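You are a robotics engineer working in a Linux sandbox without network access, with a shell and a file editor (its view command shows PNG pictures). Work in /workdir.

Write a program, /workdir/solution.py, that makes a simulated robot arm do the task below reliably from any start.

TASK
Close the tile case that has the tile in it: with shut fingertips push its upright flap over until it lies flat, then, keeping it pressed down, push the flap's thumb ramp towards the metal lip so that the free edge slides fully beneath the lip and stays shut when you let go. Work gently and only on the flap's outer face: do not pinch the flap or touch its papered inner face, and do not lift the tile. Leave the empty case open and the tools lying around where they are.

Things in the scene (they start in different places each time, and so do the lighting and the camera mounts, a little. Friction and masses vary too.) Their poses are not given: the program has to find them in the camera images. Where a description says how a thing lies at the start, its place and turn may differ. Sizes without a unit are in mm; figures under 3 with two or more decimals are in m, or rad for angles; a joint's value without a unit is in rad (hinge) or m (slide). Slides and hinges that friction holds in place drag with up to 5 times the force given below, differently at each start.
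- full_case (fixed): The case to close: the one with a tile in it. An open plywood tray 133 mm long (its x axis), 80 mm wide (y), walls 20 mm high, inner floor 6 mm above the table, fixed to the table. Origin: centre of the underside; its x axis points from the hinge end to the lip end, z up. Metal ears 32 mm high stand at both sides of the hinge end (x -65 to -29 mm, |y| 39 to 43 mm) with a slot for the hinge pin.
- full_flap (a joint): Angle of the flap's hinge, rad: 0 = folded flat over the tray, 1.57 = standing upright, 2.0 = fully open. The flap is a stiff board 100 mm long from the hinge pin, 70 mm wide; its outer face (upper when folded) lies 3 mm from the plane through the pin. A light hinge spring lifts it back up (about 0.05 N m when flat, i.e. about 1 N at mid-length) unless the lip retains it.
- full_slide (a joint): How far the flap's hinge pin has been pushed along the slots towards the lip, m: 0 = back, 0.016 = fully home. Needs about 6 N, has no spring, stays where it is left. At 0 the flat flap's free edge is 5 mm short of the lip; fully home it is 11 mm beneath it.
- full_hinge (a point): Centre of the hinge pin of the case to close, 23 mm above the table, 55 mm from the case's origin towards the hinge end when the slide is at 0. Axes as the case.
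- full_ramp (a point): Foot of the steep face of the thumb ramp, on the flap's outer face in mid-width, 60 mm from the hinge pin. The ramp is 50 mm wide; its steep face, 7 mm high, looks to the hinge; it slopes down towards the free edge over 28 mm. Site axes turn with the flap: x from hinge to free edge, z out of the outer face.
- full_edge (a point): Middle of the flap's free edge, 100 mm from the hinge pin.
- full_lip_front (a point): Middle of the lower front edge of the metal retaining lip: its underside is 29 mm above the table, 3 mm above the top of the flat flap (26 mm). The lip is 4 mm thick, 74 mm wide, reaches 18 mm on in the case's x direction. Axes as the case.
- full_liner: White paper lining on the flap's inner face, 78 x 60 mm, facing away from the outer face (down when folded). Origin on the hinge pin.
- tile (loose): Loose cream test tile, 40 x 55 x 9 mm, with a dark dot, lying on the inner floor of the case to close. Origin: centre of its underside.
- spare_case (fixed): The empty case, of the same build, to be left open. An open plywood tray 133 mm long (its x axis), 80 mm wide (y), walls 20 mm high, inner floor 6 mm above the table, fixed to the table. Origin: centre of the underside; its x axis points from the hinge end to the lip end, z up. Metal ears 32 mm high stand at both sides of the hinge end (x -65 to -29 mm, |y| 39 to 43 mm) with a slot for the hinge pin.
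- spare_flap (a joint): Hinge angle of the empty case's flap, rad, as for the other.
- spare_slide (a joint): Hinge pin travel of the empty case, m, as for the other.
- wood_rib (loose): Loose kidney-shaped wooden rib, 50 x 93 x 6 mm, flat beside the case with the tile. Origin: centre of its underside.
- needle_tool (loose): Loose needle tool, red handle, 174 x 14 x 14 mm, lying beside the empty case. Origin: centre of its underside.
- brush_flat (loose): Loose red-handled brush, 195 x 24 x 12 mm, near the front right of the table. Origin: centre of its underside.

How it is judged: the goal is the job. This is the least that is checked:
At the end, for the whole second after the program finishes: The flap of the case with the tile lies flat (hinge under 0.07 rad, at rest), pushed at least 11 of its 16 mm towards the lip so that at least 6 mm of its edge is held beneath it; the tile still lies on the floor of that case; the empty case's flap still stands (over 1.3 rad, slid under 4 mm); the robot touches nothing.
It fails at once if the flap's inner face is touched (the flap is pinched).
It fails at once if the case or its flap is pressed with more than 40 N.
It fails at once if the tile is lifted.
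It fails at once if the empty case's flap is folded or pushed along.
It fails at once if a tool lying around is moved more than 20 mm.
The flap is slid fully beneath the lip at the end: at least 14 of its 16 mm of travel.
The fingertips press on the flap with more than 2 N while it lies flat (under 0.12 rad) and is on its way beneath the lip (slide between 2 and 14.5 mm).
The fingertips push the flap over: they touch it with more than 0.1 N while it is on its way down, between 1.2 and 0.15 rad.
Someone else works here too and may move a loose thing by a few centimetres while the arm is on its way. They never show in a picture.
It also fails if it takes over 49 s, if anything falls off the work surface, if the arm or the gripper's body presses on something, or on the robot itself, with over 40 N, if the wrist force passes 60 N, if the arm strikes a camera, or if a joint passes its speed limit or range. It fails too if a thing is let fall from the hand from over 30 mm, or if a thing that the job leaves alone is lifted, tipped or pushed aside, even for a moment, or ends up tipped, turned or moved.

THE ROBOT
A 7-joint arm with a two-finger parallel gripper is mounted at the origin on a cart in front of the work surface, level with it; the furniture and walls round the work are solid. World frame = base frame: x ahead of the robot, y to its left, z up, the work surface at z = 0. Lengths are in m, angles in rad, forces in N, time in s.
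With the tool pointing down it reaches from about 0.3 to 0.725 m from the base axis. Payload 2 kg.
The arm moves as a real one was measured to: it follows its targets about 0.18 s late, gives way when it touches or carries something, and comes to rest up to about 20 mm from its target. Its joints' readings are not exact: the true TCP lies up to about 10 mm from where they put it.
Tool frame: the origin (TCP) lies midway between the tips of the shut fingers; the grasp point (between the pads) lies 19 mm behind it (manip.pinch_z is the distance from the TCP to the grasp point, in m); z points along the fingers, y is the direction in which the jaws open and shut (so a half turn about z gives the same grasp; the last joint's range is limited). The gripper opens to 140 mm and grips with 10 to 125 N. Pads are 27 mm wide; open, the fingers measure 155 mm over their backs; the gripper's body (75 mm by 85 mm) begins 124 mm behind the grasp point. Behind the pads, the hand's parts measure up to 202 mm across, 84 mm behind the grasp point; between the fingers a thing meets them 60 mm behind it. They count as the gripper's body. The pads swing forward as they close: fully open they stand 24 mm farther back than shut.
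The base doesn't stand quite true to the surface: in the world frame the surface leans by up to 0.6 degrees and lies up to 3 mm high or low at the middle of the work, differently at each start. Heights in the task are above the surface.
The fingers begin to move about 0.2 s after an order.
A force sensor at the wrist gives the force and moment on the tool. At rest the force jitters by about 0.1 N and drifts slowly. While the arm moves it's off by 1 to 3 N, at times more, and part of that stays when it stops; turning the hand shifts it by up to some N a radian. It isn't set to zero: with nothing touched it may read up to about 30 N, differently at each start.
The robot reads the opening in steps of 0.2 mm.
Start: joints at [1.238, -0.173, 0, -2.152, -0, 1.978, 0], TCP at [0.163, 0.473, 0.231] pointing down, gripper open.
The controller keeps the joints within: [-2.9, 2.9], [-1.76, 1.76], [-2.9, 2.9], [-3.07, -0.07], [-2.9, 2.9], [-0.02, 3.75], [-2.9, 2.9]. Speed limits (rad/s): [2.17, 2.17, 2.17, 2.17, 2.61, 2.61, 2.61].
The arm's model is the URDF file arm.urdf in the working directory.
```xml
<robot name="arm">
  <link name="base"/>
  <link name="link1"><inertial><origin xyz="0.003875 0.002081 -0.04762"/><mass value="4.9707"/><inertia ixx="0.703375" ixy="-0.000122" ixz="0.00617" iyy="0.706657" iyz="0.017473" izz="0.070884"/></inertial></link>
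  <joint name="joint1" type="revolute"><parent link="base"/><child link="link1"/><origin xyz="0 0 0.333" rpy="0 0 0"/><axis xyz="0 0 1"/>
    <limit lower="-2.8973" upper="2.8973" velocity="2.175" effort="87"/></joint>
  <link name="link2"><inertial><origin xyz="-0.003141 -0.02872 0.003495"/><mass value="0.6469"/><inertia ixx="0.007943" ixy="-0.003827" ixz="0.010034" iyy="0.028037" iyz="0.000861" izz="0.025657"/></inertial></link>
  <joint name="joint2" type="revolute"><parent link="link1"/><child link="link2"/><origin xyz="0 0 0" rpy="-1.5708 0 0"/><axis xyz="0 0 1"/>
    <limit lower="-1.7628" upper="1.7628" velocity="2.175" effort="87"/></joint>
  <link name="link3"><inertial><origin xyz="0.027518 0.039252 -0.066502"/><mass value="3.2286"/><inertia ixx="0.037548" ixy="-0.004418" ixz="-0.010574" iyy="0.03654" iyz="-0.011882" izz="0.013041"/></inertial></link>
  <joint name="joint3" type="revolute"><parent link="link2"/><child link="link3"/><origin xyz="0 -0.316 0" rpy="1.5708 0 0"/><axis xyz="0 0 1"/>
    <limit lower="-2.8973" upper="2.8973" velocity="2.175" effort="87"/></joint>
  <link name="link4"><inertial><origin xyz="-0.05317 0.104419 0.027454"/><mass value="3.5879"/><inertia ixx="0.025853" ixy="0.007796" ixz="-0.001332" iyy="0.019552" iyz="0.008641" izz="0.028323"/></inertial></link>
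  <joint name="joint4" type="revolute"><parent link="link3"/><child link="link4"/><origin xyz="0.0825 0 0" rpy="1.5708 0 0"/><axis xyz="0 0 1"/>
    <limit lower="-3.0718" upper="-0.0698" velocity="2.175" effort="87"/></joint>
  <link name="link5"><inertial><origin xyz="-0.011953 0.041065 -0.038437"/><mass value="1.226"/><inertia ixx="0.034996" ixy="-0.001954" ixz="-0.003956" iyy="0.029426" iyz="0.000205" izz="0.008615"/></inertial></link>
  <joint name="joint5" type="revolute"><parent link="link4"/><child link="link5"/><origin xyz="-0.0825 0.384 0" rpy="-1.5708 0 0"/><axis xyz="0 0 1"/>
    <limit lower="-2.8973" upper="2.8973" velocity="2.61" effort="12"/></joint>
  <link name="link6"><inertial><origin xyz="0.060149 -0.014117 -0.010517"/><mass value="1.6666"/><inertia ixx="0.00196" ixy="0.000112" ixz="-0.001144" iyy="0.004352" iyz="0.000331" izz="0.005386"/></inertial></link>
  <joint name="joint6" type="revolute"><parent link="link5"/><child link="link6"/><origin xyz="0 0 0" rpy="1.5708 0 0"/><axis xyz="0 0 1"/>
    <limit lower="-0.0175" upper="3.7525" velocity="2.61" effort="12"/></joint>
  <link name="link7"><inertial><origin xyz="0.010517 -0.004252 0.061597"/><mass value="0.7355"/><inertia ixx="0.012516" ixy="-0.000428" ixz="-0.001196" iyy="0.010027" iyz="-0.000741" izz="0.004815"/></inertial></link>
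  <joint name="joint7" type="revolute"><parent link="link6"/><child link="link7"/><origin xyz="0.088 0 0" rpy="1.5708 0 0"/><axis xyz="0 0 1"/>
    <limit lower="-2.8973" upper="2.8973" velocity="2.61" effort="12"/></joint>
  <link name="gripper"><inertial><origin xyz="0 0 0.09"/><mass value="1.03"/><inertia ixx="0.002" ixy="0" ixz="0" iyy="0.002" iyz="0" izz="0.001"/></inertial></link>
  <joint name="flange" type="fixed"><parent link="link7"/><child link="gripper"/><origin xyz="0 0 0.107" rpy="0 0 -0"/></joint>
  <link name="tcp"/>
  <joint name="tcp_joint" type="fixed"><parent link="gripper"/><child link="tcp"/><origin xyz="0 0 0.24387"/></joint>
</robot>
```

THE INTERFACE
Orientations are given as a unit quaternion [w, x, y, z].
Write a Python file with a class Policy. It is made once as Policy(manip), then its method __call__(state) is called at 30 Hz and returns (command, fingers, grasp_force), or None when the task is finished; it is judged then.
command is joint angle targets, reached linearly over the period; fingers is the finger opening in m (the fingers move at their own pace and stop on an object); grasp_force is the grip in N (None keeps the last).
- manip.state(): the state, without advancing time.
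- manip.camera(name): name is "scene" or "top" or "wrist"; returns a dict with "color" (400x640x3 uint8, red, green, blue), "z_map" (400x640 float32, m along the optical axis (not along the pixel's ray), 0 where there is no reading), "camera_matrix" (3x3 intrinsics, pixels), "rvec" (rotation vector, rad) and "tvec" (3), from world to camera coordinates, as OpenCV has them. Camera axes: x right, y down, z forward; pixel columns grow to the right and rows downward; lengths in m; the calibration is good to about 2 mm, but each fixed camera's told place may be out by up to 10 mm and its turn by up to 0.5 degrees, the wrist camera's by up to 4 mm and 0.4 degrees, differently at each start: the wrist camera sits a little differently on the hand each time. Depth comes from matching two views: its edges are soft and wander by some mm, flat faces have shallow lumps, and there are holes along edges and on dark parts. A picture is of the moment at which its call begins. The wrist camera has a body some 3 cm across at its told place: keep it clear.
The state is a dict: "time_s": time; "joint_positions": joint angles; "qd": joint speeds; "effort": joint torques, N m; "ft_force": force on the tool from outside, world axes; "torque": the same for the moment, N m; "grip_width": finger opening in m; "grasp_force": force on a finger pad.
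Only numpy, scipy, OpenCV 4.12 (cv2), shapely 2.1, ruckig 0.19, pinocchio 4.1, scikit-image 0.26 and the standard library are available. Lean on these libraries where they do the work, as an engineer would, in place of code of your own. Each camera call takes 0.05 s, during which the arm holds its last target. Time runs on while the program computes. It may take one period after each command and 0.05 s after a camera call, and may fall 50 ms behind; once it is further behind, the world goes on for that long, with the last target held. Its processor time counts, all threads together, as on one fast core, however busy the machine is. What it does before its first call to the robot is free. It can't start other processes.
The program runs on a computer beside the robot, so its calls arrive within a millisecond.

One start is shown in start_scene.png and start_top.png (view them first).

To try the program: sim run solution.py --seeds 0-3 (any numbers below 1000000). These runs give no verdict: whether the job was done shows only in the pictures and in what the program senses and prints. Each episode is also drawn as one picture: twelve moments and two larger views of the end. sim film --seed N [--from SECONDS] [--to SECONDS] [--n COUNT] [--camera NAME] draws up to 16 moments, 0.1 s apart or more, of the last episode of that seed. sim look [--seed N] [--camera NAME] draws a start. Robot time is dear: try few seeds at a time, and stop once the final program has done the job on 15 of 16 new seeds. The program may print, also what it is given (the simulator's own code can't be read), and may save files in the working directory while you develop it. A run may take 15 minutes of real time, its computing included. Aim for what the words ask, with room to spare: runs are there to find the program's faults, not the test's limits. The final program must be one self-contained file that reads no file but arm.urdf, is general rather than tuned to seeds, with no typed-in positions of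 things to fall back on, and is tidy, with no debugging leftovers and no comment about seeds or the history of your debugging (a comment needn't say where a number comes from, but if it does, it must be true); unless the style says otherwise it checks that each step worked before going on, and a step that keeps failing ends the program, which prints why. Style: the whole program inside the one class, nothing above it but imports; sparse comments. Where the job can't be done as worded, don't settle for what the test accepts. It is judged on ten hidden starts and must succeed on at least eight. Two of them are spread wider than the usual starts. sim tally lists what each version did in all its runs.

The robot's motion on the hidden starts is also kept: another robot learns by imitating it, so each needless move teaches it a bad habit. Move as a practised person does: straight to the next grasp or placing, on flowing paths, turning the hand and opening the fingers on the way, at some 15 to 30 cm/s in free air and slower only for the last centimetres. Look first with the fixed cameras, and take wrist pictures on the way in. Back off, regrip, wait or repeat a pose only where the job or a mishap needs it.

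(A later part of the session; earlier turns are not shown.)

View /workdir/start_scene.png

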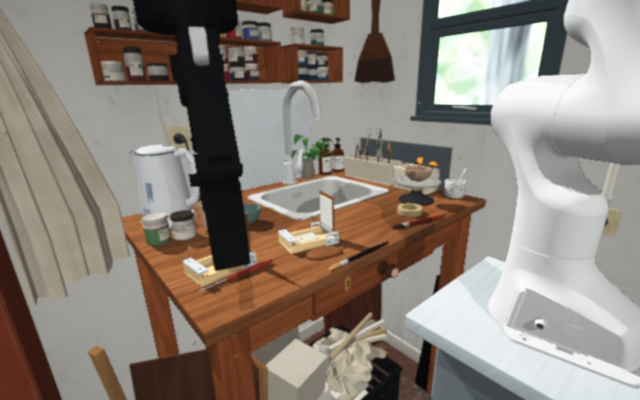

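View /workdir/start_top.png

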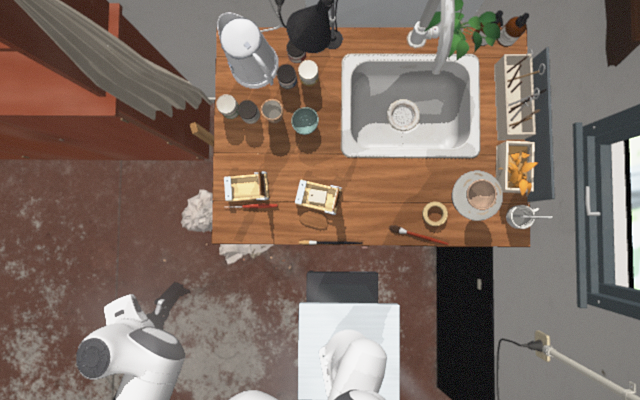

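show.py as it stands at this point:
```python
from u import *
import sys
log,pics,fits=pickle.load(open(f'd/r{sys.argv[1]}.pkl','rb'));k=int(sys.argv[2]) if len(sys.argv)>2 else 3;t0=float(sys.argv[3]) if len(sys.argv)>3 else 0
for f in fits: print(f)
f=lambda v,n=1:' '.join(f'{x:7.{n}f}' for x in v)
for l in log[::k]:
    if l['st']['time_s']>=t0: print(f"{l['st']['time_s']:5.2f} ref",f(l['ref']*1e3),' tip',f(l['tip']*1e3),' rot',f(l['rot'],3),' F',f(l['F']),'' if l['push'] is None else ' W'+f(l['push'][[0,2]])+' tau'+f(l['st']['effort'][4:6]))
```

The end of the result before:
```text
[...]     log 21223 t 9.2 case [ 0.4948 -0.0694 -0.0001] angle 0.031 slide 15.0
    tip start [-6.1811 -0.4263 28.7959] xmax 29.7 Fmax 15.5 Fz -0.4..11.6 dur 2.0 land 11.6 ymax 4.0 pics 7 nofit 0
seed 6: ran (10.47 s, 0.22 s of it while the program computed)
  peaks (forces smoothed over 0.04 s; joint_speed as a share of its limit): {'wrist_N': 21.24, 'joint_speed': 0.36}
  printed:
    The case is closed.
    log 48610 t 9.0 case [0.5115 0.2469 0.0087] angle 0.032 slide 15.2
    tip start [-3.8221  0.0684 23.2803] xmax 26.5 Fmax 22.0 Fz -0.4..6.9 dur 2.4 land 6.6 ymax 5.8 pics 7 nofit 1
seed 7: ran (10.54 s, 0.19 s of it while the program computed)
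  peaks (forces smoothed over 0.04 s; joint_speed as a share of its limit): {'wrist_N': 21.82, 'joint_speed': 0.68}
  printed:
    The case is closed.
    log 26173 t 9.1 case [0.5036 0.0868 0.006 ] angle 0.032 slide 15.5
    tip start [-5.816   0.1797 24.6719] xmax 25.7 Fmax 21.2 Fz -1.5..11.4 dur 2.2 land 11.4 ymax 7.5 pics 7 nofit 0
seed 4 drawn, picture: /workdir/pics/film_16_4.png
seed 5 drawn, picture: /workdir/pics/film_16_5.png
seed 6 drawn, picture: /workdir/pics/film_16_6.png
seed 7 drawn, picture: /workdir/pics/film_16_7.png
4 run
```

```bash
cd /workdir; python3 show.py 26173 2 2.5; python3 show.py 48610 4 1.2 | head -32;  python3 show.py 21223 2 4.6 | head -36; sim film --seed 7 --from 2.9 --to 8.5 --n 16 --camera scene
```

```text
(0.0, array([ 0.6108,  0.277 ,  0.0107, -0.0162, -0.0016,  2.0198,  1.6999,  0.    ]), 0.06778820099999994)
(0.0, array([ 0.4967,  0.0935,  0.0075, -0.0119, -0.0111,  1.365 ,  1.6208,  0.    ]), 0.08223110400000011)
(1.8667, array([ 0.5057,  0.0873,  0.009 , -0.0276, -0.0113,  1.3457,  1.5582,  0.    ]), 0.06773962199999994)
(2.2833, array([ 0.5049,  0.0842,  0.0064, -0.0272, -0.0049,  1.3616,  1.6048,  0.    ]), 0.07933192099999964)
(2.7667, array([ 0.5009,  0.0833,  0.0042, -0.025 , -0.001 ,  1.3587,  1.5595,  0.    ]), 0.06378708100000008)
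(9.1167, array([ 0.5036,  0.0868,  0.006 , -0.0273, -0.0091,  1.3636,  0.0324,  0.0155]), 0.1040714119999997)
 2.53 ref   -87.7     4.8   162.2  tip   -76.1    11.6   174.8  rot   0.002  -0.220  -0.007  F    -0.9    -0.8     1.3 
 2.60 ref   -94.6     1.8   151.9  tip   -82.6     7.8   167.4  rot   0.003  -0.222  -0.005  F    -1.0    -0.0     1.6 
 2.67 ref   -99.7     0.4   140.7  tip   -88.7     4.9   158.7  rot   0.004  -0.224  -0.003  F    -0.9     0.1     1.2 
 2.73 ref  -102.7     0.0   129.3  tip   -94.0     2.7   148.6  rot   0.004  -0.227  -0.002  F    -0.7    -1.3     1.5 
 2.85 ref  -103.7     0.0   118.4  tip   -99.9     1.8   127.9  rot   0.003  -0.232  -0.002  F    -1.1    -0.7     0.3 
 2.92 ref  -102.9     0.0   108.4  tip  -101.4     2.7   117.6  rot   0.004  -0.232  -0.001  F    -1.2     0.6    -1.0 
 2.98 ref  -100.6     0.0    99.4  tip  -101.2     3.2   109.8  rot   0.004  -0.233  -0.001  F    -1.4     0.5     0.4 
 3.05 ref   -96.9     0.0    91.7  tip   -99.2     2.8   103.0  rot   0.003  -0.234  -0.002  F    -1.0     0.4     0.2 
 3.12 ref   -92.2     0.0    85.3  tip   -95.7     2.0    96.8  rot   0.002  -0.237  -0.002  F    -1.1    -0.2    -0.0 
 3.18 ref   -86.8     0.0    80.4  tip   -91.2     1.1    91.0  rot   0.000  -0.239  -0.002  F    -1.1    -0.2     0.2 
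 3.25 ref   -80.9     0.0    77.1  tip   -85.9     0.4    85.9  rot  -0.000  -0.241  -0.002  F    -1.2     0.1     0.1 
 3.32 ref   -75.0     0.0    75.0  tip   -80.3    -0.1    81.8  rot  -0.000  -0.242  -0.003  F    -0.9     0.0     0.1 
 3.38 ref   -69.3     0.0    73.9  tip   -74.4    -0.4    79.0  rot  -0.000  -0.241  -0.001  F    -0.7     0.5     0.3 
 3.45 ref   -63.6     0.0    73.3  tip   -68.7    -0.7    77.2  rot  -0.001  -0.241   0.001  F    -0.4     0.3     0.7 
 3.52 ref   -58.1     0.0    73.1  tip   -63.4    -0.6    76.1  rot  -0.001  -0.239   0.003  F    -0.9     0.3     0.3 
 3.58 ref   -52.8     0.0    72.8  tip   -58.7    -0.3    75.2  rot  -0.000  -0.229   0.005  F    -1.2     0.5     0.2 
 3.65 ref   -47.7     0.0    72.2  tip   -53.9    -0.2    74.7  rot  -0.000  -0.209   0.004  F    -1.5     0.5     0.4 
 3.72 ref   -42.8     0.0    71.3  tip   -48.7    -0.5    74.3  rot  -0.002  -0.184   0.002  F    -1.4     0.3     0.8 
 3.78 ref   -38.3     0.0    69.9  tip   -43.4    -0.7    73.5  rot  -0.004  -0.154   0.001  F    -1.1     0.6     1.2 
 3.85 ref   -34.0     0.0    68.1  tip   -38.7    -0.7    72.1  rot  -0.004  -0.120   0.000  F    -0.5     0.5     1.3 
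 3.92 ref   -30.0     0.0    66.0  tip   -34.2    -0.6    70.1  rot  -0.005  -0.088  -0.000  F    -0.7     0.6     1.3 
 3.98 ref   -26.4     0.0    63.7  tip   -30.1    -0.4    67.8  rot  -0.004  -0.057  -0.001  F    -0.5    -0.1     0.9 
 4.05 ref   -23.1     0.0    61.2  tip   -26.2    -0.2    65.3  rot  -0.004  -0.031  -0.000  F     0.3     0.1     0.7 
 4.12 ref   -20.1     0.0    58.5  tip   -22.3    -0.2    62.9  rot  -0.004  -0.008  -0.003  F    -0.1     0.8     1.1 
 4.18 ref   -17.6     0.0    55.8  tip   -19.0    -0.3    60.1  rot  -0.004   0.010  -0.003  F    -0.2     0.8     1.5 
 4.25 ref   -15.5     0.0    53.3  tip   -16.4    -0.6    57.2  rot  -0.004   0.024  -0.002  F     0.2     0.7     1.0 
 4.32 ref   -13.8     0.0    50.9  tip   -14.6    -0.7    54.1  rot  -0.004   0.034  -0.001  F     0.8     0.6     1.4 
 4.38 ref   -12.4     0.0    48.7  tip   -13.5    -0.6    51.3  rot  -0.003   0.040  -0.000  F     1.0     0.2     1.3 
 4.45 ref   -11.2     0.0    46.6  tip   -12.8    -0.4    48.9  rot  -0.001   0.041   0.000  F     0.0     0.0     0.0 
 4.52 ref   -10.3     0.0    44.7  tip   -12.3    -0.3    46.7  rot   0.001   0.040   0.000  F     0.0     0.0     0.0 
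 4.58 ref    -9.5     0.0    43.0  tip   -11.7    -0.2    44.9  rot   0.002   0.038  -0.000  F     0.0     0.0     0.0 
 4.65 ref    -8.9     0.0    41.4  tip   -11.0    -0.1    43.4  rot   0.002   0.036  -0.000  F     0.0     0.0     0.0 
 4.72 ref    -8.3     0.0    40.0  tip   -10.3    -0.1    42.1  rot   0.003   0.034  -0.001  F     0.0     0.0     0.0 
 4.78 ref    -7.9     0.0    38.7  tip    -9.8    -0.0    41.0  rot   0.003   0.032  -0.001  F     0.0     0.0     0.0 
 4.85 ref    -7.6     0.0    37.5  tip    -9.3    -0.0    39.9  rot   0.003   0.031  -0.001  F     0.0     0.0     0.0 
 4.92 ref    -7.3     0.0    36.4  tip    -8.9     0.0    38.9  rot   0.003   0.030  -0.001  F     0.0     0.0     0.0 
 4.98 ref    -7.1     0.0    35.2  tip    -8.5     0.0    37.9  rot   0.003   0.029  -0.001  F     0.0     0.0     0.0 
 5.05 ref    -6.9     0.0    34.0  tip    -8.1     0.1    36.8  rot   0.003   0.029  -0.001  F     0.0     0.0     0.0 
 5.12 ref    -6.7     0.0    32.8  tip    -7.7     0.1    35.6  rot   0.003   0.029  -0.001  F     0.0     0.0     0.0 
 5.18 ref    -6.6     0.0    31.6  tip    -7.4     0.1    34.3  rot   0.003   0.029  -0.001  F    -0.4    -0.2    -0.4 
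 5.25 ref    -6.4     0.0    30.4  tip    -7.0     0.1    32.9  rot   0.002   0.030  -0.001  F    -0.5    -0.0    -0.2 
 5.32 ref    -6.3     0.0    29.2  tip    -6.7     0.2    31.5  rot   0.002   0.030  -0.000  F    -0.4     0.3    -0.3 
 5.38 ref    -6.1     0.0    28.0  tip    -6.4     0.2    30.1  rot   0.002   0.031  -0.000  F    -0.4     0.1    -0.4 
 5.45 ref    -6.0     0.0    26.8  tip    -6.2     0.2    28.7  rot   0.002   0.031   0.000  F     0.1    -0.0    -0.3 
 5.52 ref    -5.9     0.0    25.7  tip    -6.0     0.3    27.4  rot   0.001   0.032   0.000  F     0.1     0.3    -0.3 
 5.58 ref    -5.8     0.0    24.5  tip    -5.9     0.3    26.1  rot   0.001   0.032   0.000  F    -0.0     0.5    -0.3 
 5.65 ref    -5.7     0.0    23.3  tip    -5.8     0.2    24.9  rot   0.001   0.032   0.001  F    -0.7     1.0     3.2 
 5.72 ref    -5.7     0.0    23.3  tip    -5.8     0.0    24.7  rot   0.001   0.031   0.001  F    -2.0     3.3    10.3  W    5.8    -0.9 tau    1.6     3.4
 5.78 ref    -5.6     0.0    23.3  tip    -5.6    -0.0    24.7  rot   0.002   0.029   0.001  F    -3.5     4.5    11.4  W    6.7     0.5 tau    1.5     2.8
 5.85 ref    -5.2     0.0    23.3  tip    -5.3    -0.0    25.0  rot   0.002   0.027   0.001  F    -7.3     3.6     8.2  W    7.4     1.5 tau    1.6     2.9
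 5.92 ref    -4.4     0.0    23.3  tip    -4.4     0.1    25.2  rot   0.002   0.026   0.002  F    -5.2     0.9     4.3  W    8.0     1.8 tau    1.7     3.0
 5.98 ref    -1.1     0.0    23.3  tip    -1.2     0.6    25.6  rot   0.002   0.021   0.003  F    -2.8    -0.4    -0.1  W    7.8     1.2 tau    1.3     2.9
 6.05 ref     5.0     0.0    23.3  tip     4.9     2.2    26.1  rot   0.003   0.013   0.007  F    -0.8    -0.3    -1.0  W    6.7     0.2 tau    1.3     2.9
 6.12 ref     9.1     0.0    23.3  tip     9.0     3.5    26.2  rot   0.004   0.010   0.012  F    -4.7    -1.3    -1.5  W    6.2    -0.9 tau    1.6     2.8
 6.18 ref     9.1     0.0    23.3  tip     9.0     3.4    25.8  rot   0.003   0.012   0.013  F    -4.8    -2.1    -1.2  W    7.1    -1.9 tau    1.6     2.6
 6.25 ref     9.1     0.0    23.3  tip     9.0     3.4    25.3  rot   0.003   0.014   0.012  F    -6.1    -2.0     0.3  W    8.0    -2.8 tau    1.6     2.5
 6.32 ref     9.2     0.0    23.3  tip     9.1     3.1    25.0  rot   0.002   0.016   0.011  F    -7.8    -0.2     4.0  W    8.8    -3.0 tau    1.7     2.6
 6.38 ref     9.4     0.0    23.3  tip     9.3     3.0    24.8  rot   0.002   0.018   0.008  F    -9.6     0.8     6.8  W    9.6    -2.5 tau    1.6     2.6
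 6.50 ref     9.5     0.0    23.3  tip     9.5     2.8    24.7  rot   0.002   0.019   0.005  F   -11.4     1.6     8.5  W   10.5    -1.7 tau    1.7     2.7
 6.57 ref     9.8     0.0    23.3  tip     9.7     2.8    24.7  rot   0.001   0.019   0.003  F   -12.0     1.7     8.3  W   11.3    -0.8 tau    1.7     2.7
 6.63 ref    10.4     0.0    23.3  tip    10.3     2.8    24.9  rot   0.001   0.019   0.003  F   -12.2     1.1     7.4  W   11.9    -0.1 tau    1.8     2.7
 6.70 ref    11.6     0.0    23.3  tip    11.5     2.9    25.1  rot   0.000   0.019   0.002  F   -12.1     0.6     5.2  W   12.4     0.3 tau    1.9     2.8
 6.77 ref    13.2     0.0    23.3  tip    13.2     3.1    25.4  rot  -0.000   0.018   0.001  F   -12.3    -0.1     2.4  W   12.8     0.1 tau    1.9     2.7
 6.83 ref    14.9     0.0    23.3  tip    14.8     3.1    25.5  rot  -0.001   0.019   0.001  F   -12.3    -1.0     0.8  W   13.1    -0.4 tau    2.0     2.7
 6.90 ref    16.4     0.0    23.3  tip    16.3     3.1    25.5  rot  -0.003   0.021   0.001  F   -12.0    -1.0     0.6  W   13.5    -1.1 tau    2.1     2.7
 6.97 ref    18.1     0.0    23.3  tip    18.1     3.1    25.5  rot  -0.004   0.023   0.001  F   -12.4    -0.6     1.4  W   13.8    -1.7 tau    2.3     2.7
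 7.03 ref    20.3     0.0    23.3  tip    20.2     3.0    25.4  rot  -0.006   0.025   0.002  F   -12.0    -0.3     2.0  W   13.9    -2.1 tau    2.3     2.6
 7.10 ref    22.6     0.0    23.3  tip    22.5     3.0    25.4  rot  -0.007   0.027   0.002  F   -12.1    -0.3     2.6  W   14.0    -2.5 tau    2.5     2.4
 7.17 ref    25.1     0.0    23.3  tip    25.0     2.9    25.4  rot  -0.009   0.028   0.003  F   -12.0    -0.0     2.8  W   14.1    -2.7 tau    2.7     2.3
 7.23 ref    25.5     0.0    23.3  tip    25.4     2.6    25.0  rot  -0.009   0.032   0.003  F   -15.2     1.2     6.3  W   14.7    -2.5 tau    2.9     2.4
 7.30 ref    25.6     0.0    23.3  tip    25.5     2.6    24.9  rot  -0.008   0.035   0.003  F   -15.5     1.4     7.8  W   15.5    -1.7 tau    3.1     2.7
 7.37 ref    25.6     0.0    23.3  tip    25.5     2.7    25.0  rot  -0.006   0.037   0.003  F   -15.9     1.1     6.3  W   16.2    -1.2 tau    3.3     2.8
 7.43 ref    25.6     0.0    23.3  tip    25.5     2.7    25.1  rot  -0.004   0.039   0.004  F   -16.7     1.1     5.7  W   17.0    -0.8 tau    3.6     2.7
 7.50 ref    25.6     0.0    23.3  tip    25.5     2.7    25.1  rot  -0.004   0.040   0.004  F   -17.4     1.1     5.4  W   17.6    -0.5 tau    3.7     2.9
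 7.57 ref    25.7     0.0    23.3  tip    25.6     2.7    25.1  rot  -0.003   0.041   0.005  F   -18.1     1.1     5.0  W   18.3    -0.3 tau    3.9     2.9
 7.63 ref    25.7     0.0    23.3  tip    25.6     2.7    25.2  rot  -0.003   0.041   0.004  F   -19.0     0.8     4.8  W   18.0    -0.2 tau    4.2     2.9
 7.75 ref    25.7     0.0    23.3  tip    25.7     2.7    25.1  rot  -0.003   0.040   0.003  F   -20.6     0.6     5.1  W   13.8    -0.2 tau    4.3     2.9
 7.82 ref    25.7     0.0    23.3  tip    25.6     2.7    25.1  rot  -0.003   0.041   0.003  F   -19.2     0.8     5.3  W    7.8    -0.1 tau    4.0     2.8
 7.88 ref    25.7     0.0    23.3  tip    25.2     2.6    25.0  rot  -0.002   0.040   0.002  F   -14.8     1.3     5.8  W    2.4    -0.0 tau    3.3     2.6
 7.95 ref    25.7     0.0    23.3  tip    24.8     2.5    25.0  rot  -0.002   0.040  -0.000  F    -9.0     2.1     5.9  W    0.0    -0.0 tau    2.3     2.4
 8.02 ref    25.6     0.0    23.6  tip    24.5     2.4    25.0  rot  -0.001   0.039  -0.002  F    -4.2     2.4     5.9 
 8.08 ref    25.2     0.0    25.2  tip    24.4     2.4    25.1  rot  -0.000   0.038  -0.004  F    -2.2     2.5     5.7 
 8.15 ref    24.5     0.0    29.1  tip    24.4     2.5    25.2  rot   0.001   0.038  -0.005  F    -1.8     2.0     4.2 
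 8.22 ref    23.9     0.0    35.8  tip    24.2     2.6    25.9  rot   0.003   0.037  -0.008  F    -0.9     0.7    -0.3 
 8.28 ref    23.2     0.0    45.1  tip    23.7     2.4    28.1  rot   0.004   0.036  -0.011  F    -0.3     0.3    -2.8 
 8.35 ref    22.6     0.0    57.0  tip    22.5     1.1    33.6  rot   0.003   0.039  -0.012  F    -0.1    -0.1    -3.9 
 8.42 ref    22.0     0.0    70.8  tip    21.1    -1.1    43.5  rot  -0.001   0.044  -0.012  F     0.2     0.4    -3.9 
 8.48 ref    21.6     0.0    85.4  tip    20.1    -3.7    57.7  rot  -0.005   0.052  -0.011  F     0.5    -0.0    -3.4 
 8.55 ref    21.3     0.0    99.7  tip    19.1    -6.3    74.7  rot  -0.011   0.060  -0.010  F     0.9     0.0    -1.6 
 8.62 ref    21.0     0.0   112.6  tip    17.5    -7.5    90.3  rot  -0.014   0.070  -0.011  F     0.7    -0.5     0.4 
 8.68 ref    20.9     0.0   123.2  tip    16.3    -6.3   102.9  rot  -0.013   0.075  -0.012  F     1.4    -0.8    -2.0 
 8.75 ref    20.8     0.0   131.2  tip    16.4    -3.1   115.9  rot  -0.009   0.071  -0.015  F    -0.2    -0.3    -1.6 
 8.82 ref    20.7     0.0   136.4  tip    18.9    -0.2   126.5  rot  -0.003   0.054  -0.014  F     0.2     0.7    -0.5 
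 8.88 ref    20.7     0.0   139.1  tip    20.6     0.8   134.7  rot  -0.000   0.039  -0.009  F     0.5    -0.2    -0.8 
 8.95 ref    20.7     0.0   139.9  tip    21.4     0.8   140.2  rot   0.002   0.026  -0.008  F     0.1    -0.2    -0.5 
 9.02 ref    20.7     0.0   140.0  tip    21.7     0.5   142.8  rot   0.003   0.016  -0.010  F     0.3    -0.1    -0.7 
 9.08 ref    20.7     0.0   140.0  tip    21.6     0.2   143.5  rot   0.003   0.012  -0.012  F    -0.1    -0.2    -1.5 
(0.0, None, 0.12363320300000002)
(0.0, array([0.5273, 0.0609, 0.0013, 0.0032, 0.0027, 1.5992, 1.5584, 0.    ]), 0.0438840949999999)
(0.0, array([0.5009, 0.2456, 0.0009, 0.0029, 0.0029, 1.5026, 1.5578, 0.    ]), 0.05986693800000009)
(1.5, array([ 0.5132,  0.2477,  0.0123, -0.0206, -0.0029,  1.474 ,  1.535 ,  0.    ]), 0.06794479200000003)
(1.9167, array([ 0.5135,  0.2451,  0.0095, -0.02  ,  0.0026,  1.4704,  1.5426,  0.    ]), 0.09263534400000006)
(2.4, array([ 0.5105,  0.2434,  0.0071, -0.0179,  0.0077,  1.4776,  1.5432,  0.    ]), 0.05988881300000015)
(9.0167, array([ 0.5115,  0.2469,  0.0087, -0.0199,  0.0016,  1.4758,  0.0322,  0.0152]), 0.1155290520000003)
 1.23 ref    66.8   168.7   209.3  tip    84.7   191.5   212.7  rot  -0.001  -0.067  -0.161  F     0.4    -0.4     0.9 
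 1.37 ref    41.4   137.9   205.9  tip    60.2   162.9   210.0  rot  -0.001  -0.089  -0.127  F     0.1     0.2     0.8 
 1.50 ref    15.9   107.3   202.4  tip    35.4   133.5   206.3  rot  -0.000  -0.111  -0.093  F     0.3     1.4     1.0 
 1.68 ref    -9.7    76.9   198.2  tip     0.5    96.9   197.9  rot   0.005  -0.129  -0.053  F    -1.0     1.1     0.1 
 1.82 ref   -35.5    47.1   192.7  tip   -16.8    73.5   194.9  rot   0.004  -0.141  -0.033  F     1.3     1.9     0.9 
 2.00 ref   -59.6    22.2   183.2  tip   -45.4    35.7   189.0  rot   0.002  -0.160  -0.012  F     0.9     0.7     1.4 
 2.13 ref   -78.6     7.2   167.9  tip   -66.3    15.9   179.1  rot   0.003  -0.162  -0.005  F     0.1     0.4     1.6 
 2.27 ref   -91.9     0.8   147.5  tip   -79.3     6.4   164.4  rot   0.005  -0.162  -0.002  F     0.4     0.4     1.4 
 2.40 ref   -97.9     0.0   125.0  tip   -89.1     2.5   143.8  rot   0.004  -0.165  -0.002  F     0.6     1.0     0.8 
 2.58 ref   -96.6     0.0   105.2  tip   -96.5     3.1   114.4  rot   0.003  -0.164  -0.006  F    -0.4     1.4     0.8 
 2.72 ref   -89.8     0.0    89.7  tip   -94.0     2.1   100.9  rot   0.002  -0.167  -0.006  F     0.2     1.2     0.7 
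 2.85 ref   -79.4     0.0    79.7  tip   -86.4     0.6    90.1  rot  -0.000  -0.174  -0.004  F    -0.1     1.2     1.2 
 2.98 ref   -67.9     0.0    75.1  tip   -76.1     0.6    81.7  rot  -0.000  -0.176  -0.003  F    -0.1     1.7     0.4 
 3.12 ref   -56.8     0.0    73.4  tip   -64.5     0.7    77.4  rot   0.000  -0.174  -0.000  F     0.7     1.2     1.0 
 3.25 ref   -46.4     0.0    72.0  tip   -54.2    -0.4    75.2  rot  -0.003  -0.154   0.003  F    -0.5     1.3     1.6 
 3.38 ref   -37.0     0.0    69.4  tip   -43.7    -1.0    73.0  rot  -0.005  -0.108   0.001  F    -0.1     1.4     1.5 
 3.52 ref   -28.9     0.0    65.4  tip   -33.8    -1.0    69.4  rot  -0.005  -0.056  -0.001  F    -0.1     1.0     0.8 
 3.65 ref   -22.1     0.0    60.4  tip   -25.9    -0.9    64.2  rot  -0.004  -0.011  -0.001  F     0.0     1.6     0.9 
 3.78 ref   -16.9     0.0    55.1  tip   -19.3    -1.0    58.8  rot  -0.002   0.019  -0.001  F     0.5     1.8     1.3 
 3.92 ref   -13.3     0.0    50.2  tip   -14.8    -1.2    53.7  rot  -0.002   0.034   0.002  F     1.2     1.5     1.0 
 4.05 ref   -10.9     0.0    46.0  tip   -12.2    -0.9    49.9  rot  -0.000   0.034  -0.002  F     0.0     0.0     0.0 
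 4.18 ref    -9.3     0.0    42.5  tip   -10.0    -0.8    46.8  rot  -0.001   0.032  -0.004  F     0.0     0.0     0.0 
 4.32 ref    -8.2     0.0    39.7  tip    -8.2    -0.7    43.7  rot  -0.001   0.030  -0.004  F     0.0     0.0     0.0 
 4.45 ref    -7.5     0.0    37.2  tip    -6.7    -0.6    40.7  rot  -0.002   0.029  -0.003  F     0.0     0.0     0.0 
 4.58 ref    -7.0     0.0    34.9  tip    -5.6    -0.5    38.0  rot  -0.002   0.028  -0.002  F     0.0     0.0     0.0 
(0.0, array([ 0.4865, -0.0625, -0.0124,  0.0035, -0.0082,  1.4062,  1.5863,  0.    ]), 0.047949993000000024)
(0.0, array([ 0.4487,  0.3201, -0.009 ,  0.004 , -0.008 ,  1.3494,  1.812 ,  0.    ]), 0.035907880000000114)
(2.2917, array([ 0.4944, -0.0713,  0.002 , -0.0234,  0.002 ,  1.4038,  1.5974,  0.    ]), 0.09238174499999996)
(2.7083, array([ 0.4937, -0.0746, -0.0009, -0.0208,  0.0063,  1.3972,  1.5834,  0.    ]), 0.06197280499999991)
(3.1917, array([ 0.4921, -0.0742, -0.003 , -0.0197,  0.0066,  1.3901,  1.5872,  0.    ]), 0.05627319999999969)
(9.175, array([ 0.4948, -0.0694, -0.0001, -0.0244, -0.    ,  1.4026,  0.0311,  0.015 ]), 0.10360799500000084)
 4.64 ref   -15.9     0.0    53.8  tip   -20.4    -0.7    59.8  rot  -0.003   0.036   0.000  F     0.6     0.2     1.2 
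 4.71 ref   -14.1     0.0    51.4  tip   -18.6    -0.7    57.0  rot  -0.003   0.044   0.001  F     0.6     0.4     1.3 
 4.78 ref   -12.6     0.0    49.1  tip   -17.1    -0.8    54.3  rot  -0.003   0.047   0.001  F     0.6     0.6     1.7 
 4.84 ref   -11.4     0.0    47.0  tip   -15.9    -0.9    51.8  rot  -0.002   0.045   0.001  F     0.0     0.0     0.0 
 4.91 ref   -10.4     0.0    45.1  tip   -14.1    -0.8    49.3  rot  -0.002   0.040   0.001  F     0.0     0.0     0.0 
 4.97 ref    -9.6     0.0    43.3  tip   -12.3    -0.7    46.7  rot  -0.001   0.034   0.002  F     0.0     0.0     0.0 
 5.04 ref    -8.9     0.0    41.7  tip   -10.9    -0.6    44.3  rot  -0.001   0.029   0.001  F     0.0     0.0     0.0 
 5.11 ref    -8.4     0.0    40.3  tip    -9.8    -0.6    42.1  rot  -0.000   0.025   0.001  F     0.0     0.0     0.0 
 5.17 ref    -8.0     0.0    39.0  tip    -9.0    -0.5    40.2  rot   0.000   0.022   0.001  F     0.0     0.0     0.0 
 5.24 ref    -7.6     0.0    37.8  tip    -8.4    -0.5    38.6  rot   0.000   0.021   0.000  F     0.0     0.0     0.0 
 5.31 ref    -7.4     0.0    36.6  tip    -7.9    -0.4    37.2  rot   0.001   0.020   0.000  F     0.0     0.0     0.0 
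 5.38 ref    -7.1     0.0    35.4  tip    -7.6    -0.4    36.2  rot   0.001   0.021  -0.000  F     0.0     0.0     0.0 
 5.44 ref    -6.9     0.0    34.2  tip    -7.4    -0.4    35.3  rot   0.001   0.022  -0.000  F     0.0     0.0     0.0 
 5.51 ref    -6.7     0.0    33.0  tip    -7.1    -0.4    34.4  rot   0.001   0.024   0.000  F    -0.5    -0.0     0.1 
 5.58 ref    -6.6     0.0    31.9  tip    -6.9    -0.4    33.4  rot   0.001   0.025   0.000  F    -0.3    -0.2     0.2 
 5.64 ref    -6.4     0.0    30.7  tip    -6.7    -0.3    32.5  rot   0.001   0.027   0.000  F    -0.3     0.2     0.2 
 5.71 ref    -6.3     0.0    29.5  tip    -6.5    -0.3    31.5  rot   0.001   0.029   0.000  F    -0.3     0.1     0.5 
 5.78 ref    -6.2     0.0    28.3  tip    -6.4    -0.3    30.5  rot   0.001   0.030   0.000  F     0.2     0.3     0.7 
 5.84 ref    -6.0     0.0    27.1  tip    -6.3    -0.3    29.6  rot   0.001   0.031   0.000  F    -0.1     0.5     0.9 
 5.91 ref    -6.0     0.0    26.5  tip    -6.2    -0.4    28.8  rot   0.000   0.033   0.000  F    -0.4     1.9     7.0  W    5.4    -1.7 tau   -0.1     3.1
 5.97 ref    -5.9     0.0    26.5  tip    -6.1    -0.6    28.7  rot  -0.000   0.034   0.001  F    -0.6     3.9    11.0  W    6.3    -0.4 tau   -0.2     3.2
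 6.04 ref    -5.5     0.0    26.5  tip    -5.7    -0.7    28.7  rot  -0.000   0.034   0.001  F    -4.4     3.8    11.4  W    7.0     1.1 tau    1.4     3.4
 6.11 ref    -5.5     0.0    26.5  tip    -5.7    -0.7    28.8  rot  -0.000   0.034   0.001  F    -5.5     3.8    10.9  W    7.9     2.5 tau    1.5     3.4
 6.17 ref    -5.4     0.0    26.5  tip    -5.6    -0.7    28.8  rot  -0.000   0.034   0.002  F    -6.4     3.8    10.3  W    8.7     3.8 tau    1.7     3.6
 6.24 ref    -5.3     0.0    26.5  tip    -5.5    -0.7    28.9  rot  -0.000   0.035   0.002  F    -7.3     3.9     9.4  W    9.6     4.9 tau    2.0     3.8
 6.36 ref    -4.8     0.0    26.5  tip    -5.0    -0.9    29.1  rot  -0.001   0.035   0.003  F    -6.9     3.4     6.6  W   10.3     5.6 tau    2.2     3.8
 6.42 ref    -2.4     0.0    26.5  tip    -2.6    -0.9    29.4  rot  -0.001   0.032   0.004  F    -3.7     1.3     2.0  W   10.4     5.5 tau    1.8     3.6
 6.49 ref     5.4     0.0    26.5  tip     5.2    -0.9    29.7  rot  -0.001   0.020   0.006  F    -1.1     0.2    -0.4  W    8.7     4.6 tau    1.3     3.3
 6.56 ref    13.9     0.0    26.5  tip    13.7    -0.3    29.6  rot   0.000   0.009   0.012  F    -3.7    -0.2    -0.2  W    6.8     3.8 tau    1.6     3.2
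 6.62 ref    16.1     0.0    26.5  tip    15.9    -0.2    29.6  rot   0.000   0.009   0.011  F    -6.8    -1.2     1.0  W    6.9     3.2 tau    1.2     3.0
picture: /workdir/pics/part_1_7.png
Exception ignored on flushing sys.stdout:
BrokenPipeError: [Errno 32] Broken pipe
```

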